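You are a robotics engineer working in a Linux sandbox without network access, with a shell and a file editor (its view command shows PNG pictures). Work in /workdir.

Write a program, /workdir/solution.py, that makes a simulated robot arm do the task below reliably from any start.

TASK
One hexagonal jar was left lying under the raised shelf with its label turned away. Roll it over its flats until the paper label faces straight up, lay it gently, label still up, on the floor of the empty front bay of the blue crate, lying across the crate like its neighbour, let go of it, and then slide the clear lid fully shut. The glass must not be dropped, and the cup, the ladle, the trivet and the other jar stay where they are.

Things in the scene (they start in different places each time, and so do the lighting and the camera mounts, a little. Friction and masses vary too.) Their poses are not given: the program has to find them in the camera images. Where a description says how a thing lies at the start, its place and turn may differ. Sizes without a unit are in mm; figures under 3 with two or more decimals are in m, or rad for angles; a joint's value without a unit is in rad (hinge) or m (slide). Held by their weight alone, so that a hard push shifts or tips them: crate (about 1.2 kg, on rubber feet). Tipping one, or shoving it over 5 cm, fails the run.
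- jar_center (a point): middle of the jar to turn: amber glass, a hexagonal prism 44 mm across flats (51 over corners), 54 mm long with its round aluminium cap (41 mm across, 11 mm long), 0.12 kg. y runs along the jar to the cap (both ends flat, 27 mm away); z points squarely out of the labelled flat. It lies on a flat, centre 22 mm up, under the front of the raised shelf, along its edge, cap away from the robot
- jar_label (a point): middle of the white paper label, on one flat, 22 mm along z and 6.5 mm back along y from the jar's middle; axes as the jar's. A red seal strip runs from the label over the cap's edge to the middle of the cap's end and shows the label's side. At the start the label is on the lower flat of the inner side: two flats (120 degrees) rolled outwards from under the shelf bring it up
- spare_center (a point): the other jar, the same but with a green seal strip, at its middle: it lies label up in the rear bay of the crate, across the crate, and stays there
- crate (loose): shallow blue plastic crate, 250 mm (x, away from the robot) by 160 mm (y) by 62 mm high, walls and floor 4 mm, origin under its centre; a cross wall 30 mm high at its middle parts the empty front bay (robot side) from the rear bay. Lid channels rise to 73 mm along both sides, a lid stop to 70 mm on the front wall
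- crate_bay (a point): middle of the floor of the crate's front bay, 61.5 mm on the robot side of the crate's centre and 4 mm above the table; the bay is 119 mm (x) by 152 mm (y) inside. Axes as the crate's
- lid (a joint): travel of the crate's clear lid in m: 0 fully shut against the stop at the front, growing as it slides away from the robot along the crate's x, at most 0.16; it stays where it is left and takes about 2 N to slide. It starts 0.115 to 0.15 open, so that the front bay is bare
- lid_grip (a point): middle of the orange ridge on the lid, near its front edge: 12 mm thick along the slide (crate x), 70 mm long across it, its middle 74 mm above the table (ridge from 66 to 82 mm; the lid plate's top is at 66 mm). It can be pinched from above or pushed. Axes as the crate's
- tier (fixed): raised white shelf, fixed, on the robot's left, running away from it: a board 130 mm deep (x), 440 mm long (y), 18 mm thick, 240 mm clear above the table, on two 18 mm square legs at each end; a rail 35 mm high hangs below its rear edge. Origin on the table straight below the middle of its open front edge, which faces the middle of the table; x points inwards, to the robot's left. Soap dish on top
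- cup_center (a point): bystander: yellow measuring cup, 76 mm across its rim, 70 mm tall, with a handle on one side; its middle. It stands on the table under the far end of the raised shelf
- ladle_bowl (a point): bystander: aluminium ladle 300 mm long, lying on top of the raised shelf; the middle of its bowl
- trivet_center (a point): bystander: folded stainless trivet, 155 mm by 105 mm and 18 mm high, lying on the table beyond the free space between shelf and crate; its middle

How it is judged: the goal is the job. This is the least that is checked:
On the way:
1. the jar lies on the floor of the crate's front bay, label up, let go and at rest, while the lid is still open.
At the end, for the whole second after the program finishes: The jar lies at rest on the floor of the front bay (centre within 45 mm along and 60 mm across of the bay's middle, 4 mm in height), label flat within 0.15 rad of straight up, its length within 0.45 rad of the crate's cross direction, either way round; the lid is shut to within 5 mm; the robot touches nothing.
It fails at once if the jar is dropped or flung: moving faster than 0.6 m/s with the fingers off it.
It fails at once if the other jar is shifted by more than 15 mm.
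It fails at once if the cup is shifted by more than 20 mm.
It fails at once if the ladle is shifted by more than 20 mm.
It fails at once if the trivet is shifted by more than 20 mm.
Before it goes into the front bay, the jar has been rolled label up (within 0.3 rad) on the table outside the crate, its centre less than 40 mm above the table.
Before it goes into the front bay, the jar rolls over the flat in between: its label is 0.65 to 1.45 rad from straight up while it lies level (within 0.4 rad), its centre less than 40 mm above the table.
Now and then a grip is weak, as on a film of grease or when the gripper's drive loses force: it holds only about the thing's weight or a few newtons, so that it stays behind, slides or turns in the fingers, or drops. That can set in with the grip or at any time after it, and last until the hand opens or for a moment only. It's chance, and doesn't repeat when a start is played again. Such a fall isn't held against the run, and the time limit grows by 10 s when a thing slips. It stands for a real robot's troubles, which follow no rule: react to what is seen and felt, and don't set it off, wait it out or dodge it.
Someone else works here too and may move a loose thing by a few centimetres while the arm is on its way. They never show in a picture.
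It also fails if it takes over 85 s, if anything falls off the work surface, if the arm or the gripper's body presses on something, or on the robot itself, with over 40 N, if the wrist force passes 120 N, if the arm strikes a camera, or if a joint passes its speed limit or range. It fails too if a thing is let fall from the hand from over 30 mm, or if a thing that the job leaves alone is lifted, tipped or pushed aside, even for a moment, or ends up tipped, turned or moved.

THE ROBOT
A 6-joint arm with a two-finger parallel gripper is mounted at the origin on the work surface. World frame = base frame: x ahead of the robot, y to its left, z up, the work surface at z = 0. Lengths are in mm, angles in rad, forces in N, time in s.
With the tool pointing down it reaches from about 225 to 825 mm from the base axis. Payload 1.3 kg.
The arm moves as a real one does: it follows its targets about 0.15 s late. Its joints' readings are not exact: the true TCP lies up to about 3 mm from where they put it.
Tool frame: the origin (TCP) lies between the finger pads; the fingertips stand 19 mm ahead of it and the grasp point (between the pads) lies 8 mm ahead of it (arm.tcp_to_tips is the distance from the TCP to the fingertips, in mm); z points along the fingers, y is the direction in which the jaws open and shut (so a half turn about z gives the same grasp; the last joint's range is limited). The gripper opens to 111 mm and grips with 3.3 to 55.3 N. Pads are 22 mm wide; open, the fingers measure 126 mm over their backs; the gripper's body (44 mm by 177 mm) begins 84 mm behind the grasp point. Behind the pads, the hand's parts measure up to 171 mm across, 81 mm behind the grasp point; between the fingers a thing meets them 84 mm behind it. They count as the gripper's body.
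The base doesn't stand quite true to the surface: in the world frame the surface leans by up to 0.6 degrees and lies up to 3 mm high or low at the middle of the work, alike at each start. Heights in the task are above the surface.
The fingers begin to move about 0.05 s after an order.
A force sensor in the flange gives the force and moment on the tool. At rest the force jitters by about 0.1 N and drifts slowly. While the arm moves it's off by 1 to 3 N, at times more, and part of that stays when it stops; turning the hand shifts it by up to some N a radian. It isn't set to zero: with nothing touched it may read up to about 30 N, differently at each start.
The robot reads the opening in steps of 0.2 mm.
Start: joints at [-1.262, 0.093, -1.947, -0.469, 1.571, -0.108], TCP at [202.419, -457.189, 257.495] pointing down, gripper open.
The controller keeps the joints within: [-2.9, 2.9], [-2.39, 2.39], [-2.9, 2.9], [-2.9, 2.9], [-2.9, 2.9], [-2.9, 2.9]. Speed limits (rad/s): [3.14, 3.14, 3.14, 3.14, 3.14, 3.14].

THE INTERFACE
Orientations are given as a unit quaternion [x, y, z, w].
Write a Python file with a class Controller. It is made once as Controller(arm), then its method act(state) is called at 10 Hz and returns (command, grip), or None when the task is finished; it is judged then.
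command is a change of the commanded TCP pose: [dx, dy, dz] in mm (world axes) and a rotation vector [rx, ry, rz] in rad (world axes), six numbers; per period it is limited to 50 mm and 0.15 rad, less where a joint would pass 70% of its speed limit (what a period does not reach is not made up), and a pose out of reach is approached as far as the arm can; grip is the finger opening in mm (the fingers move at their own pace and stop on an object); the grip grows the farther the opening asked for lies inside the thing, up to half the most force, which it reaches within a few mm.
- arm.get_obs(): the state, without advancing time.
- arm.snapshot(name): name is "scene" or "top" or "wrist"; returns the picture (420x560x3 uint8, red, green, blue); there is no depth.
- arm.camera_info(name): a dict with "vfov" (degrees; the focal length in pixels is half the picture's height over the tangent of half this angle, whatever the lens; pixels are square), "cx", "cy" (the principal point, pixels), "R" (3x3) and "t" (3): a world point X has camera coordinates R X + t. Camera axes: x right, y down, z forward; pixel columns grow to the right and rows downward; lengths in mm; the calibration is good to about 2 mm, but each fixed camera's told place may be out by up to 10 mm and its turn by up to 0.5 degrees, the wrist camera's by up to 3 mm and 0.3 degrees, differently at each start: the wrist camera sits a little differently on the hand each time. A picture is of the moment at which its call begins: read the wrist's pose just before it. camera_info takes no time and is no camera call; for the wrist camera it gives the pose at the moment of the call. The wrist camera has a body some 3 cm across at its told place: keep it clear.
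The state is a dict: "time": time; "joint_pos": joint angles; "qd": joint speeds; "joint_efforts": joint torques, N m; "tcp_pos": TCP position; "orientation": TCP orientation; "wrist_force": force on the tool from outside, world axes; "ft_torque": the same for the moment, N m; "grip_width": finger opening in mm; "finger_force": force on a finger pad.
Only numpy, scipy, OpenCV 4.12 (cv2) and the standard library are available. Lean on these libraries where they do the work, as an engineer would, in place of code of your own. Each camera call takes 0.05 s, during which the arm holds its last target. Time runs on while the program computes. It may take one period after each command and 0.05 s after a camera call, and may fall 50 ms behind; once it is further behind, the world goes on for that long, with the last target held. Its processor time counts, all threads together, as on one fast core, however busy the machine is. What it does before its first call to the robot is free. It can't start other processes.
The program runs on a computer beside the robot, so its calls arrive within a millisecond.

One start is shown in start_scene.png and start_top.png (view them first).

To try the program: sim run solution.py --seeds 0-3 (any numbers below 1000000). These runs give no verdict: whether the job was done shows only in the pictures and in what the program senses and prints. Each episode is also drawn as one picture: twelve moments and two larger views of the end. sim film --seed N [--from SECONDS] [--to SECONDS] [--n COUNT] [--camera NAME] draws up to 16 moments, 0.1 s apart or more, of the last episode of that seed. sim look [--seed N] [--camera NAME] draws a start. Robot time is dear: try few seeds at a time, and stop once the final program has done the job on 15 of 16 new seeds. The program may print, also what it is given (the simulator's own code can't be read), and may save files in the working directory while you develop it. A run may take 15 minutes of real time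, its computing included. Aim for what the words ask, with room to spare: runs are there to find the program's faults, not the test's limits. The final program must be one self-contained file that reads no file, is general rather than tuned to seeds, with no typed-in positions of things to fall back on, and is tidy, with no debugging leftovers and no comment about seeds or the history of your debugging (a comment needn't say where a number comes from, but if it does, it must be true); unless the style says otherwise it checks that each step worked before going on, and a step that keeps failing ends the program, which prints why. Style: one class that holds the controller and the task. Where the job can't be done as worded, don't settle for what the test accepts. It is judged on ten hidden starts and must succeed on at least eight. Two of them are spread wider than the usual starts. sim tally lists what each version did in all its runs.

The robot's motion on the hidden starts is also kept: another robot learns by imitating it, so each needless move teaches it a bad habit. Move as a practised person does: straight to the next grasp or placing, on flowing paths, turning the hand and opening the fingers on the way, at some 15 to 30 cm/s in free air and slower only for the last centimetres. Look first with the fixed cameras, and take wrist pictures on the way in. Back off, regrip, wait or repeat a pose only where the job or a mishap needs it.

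View /workdir/start_scene.png

View /workdir/start_top.png

```bash
cd /workdir; ls -la; sim --help; which sim; python3 -V; nproc
```

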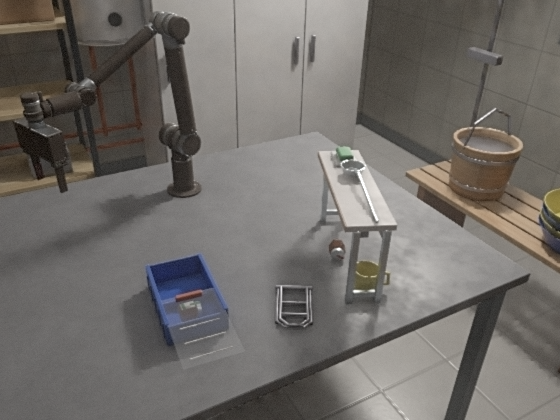

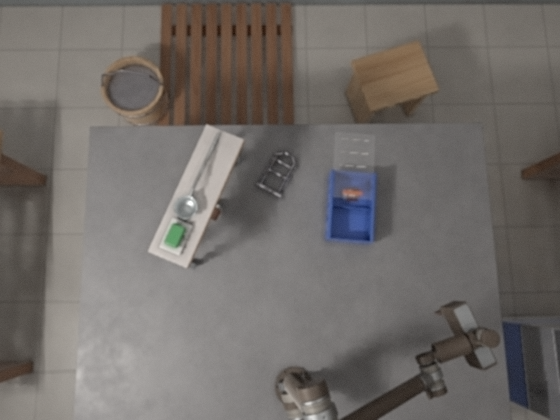

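```text
total 596
drwxr-xr-x  3 agent agent   4096 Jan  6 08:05 .
drwxr-xr-x 23 root  root    4096 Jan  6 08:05 ..
drwxr-xr-x  2 agent agent   4096 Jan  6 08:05 pics
-rw-r--r--  1 agent agent 318677 Jan  1  1970 start_scene.png
-rw-r--r--  1 agent agent 275680 Jan  1  1970 start_top.png
usage: sim [-h] {run,look,film,tally} ...

positional arguments:
  {run,look,film,tally}

options:
  -h, --help            show this help message and exit
/bin/sim
Python 3.13.15
4
```

```bash
cd /workdir; for c in run look film tally; do sim $c --help; done; ls pics; python3 -c "import matplotlib, PIL" ; pip list 2>/dev/null
```

```bash
cd /workdir; sim look --seed 1; sim look --seed 2 --camera wrist; ls pics
```

```text
usage: sim run [-h] [--seeds SEEDS] [--film] program

positional arguments:
  program

options:
  -h, --help     show this help message and exit
  --seeds SEEDS
  --film
usage: sim look [-h] [--seed SEED] [--camera CAMERA]

options:
  -h, --help       show this help message and exit
  --seed SEED
  --camera CAMERA
usage: sim film [-h] [--seed SEED] [--from START] [--to STOP] [--n N]
                [--camera CAMERA]

options:
  -h, --help       show this help message and exit
  --seed SEED
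  --from START
  --to STOP
  --n N
  --camera CAMERA
usage: sim tally [-h] [program]

positional arguments:
  program

options:
  -h, --help  show this help message and exit
Traceback (most recent call last):
  File "<string>", line 1, in <module>
    import matplotlib, PIL
ModuleNotFoundError: No module named 'matplotlib'
```

```text
picture: /workdir/pics/look_1.png
picture: /workdir/pics/look_2.png
look_1.png
look_2.png
```

View /workdir/pics/look_1.png

View /workdir/pics/look_2.png

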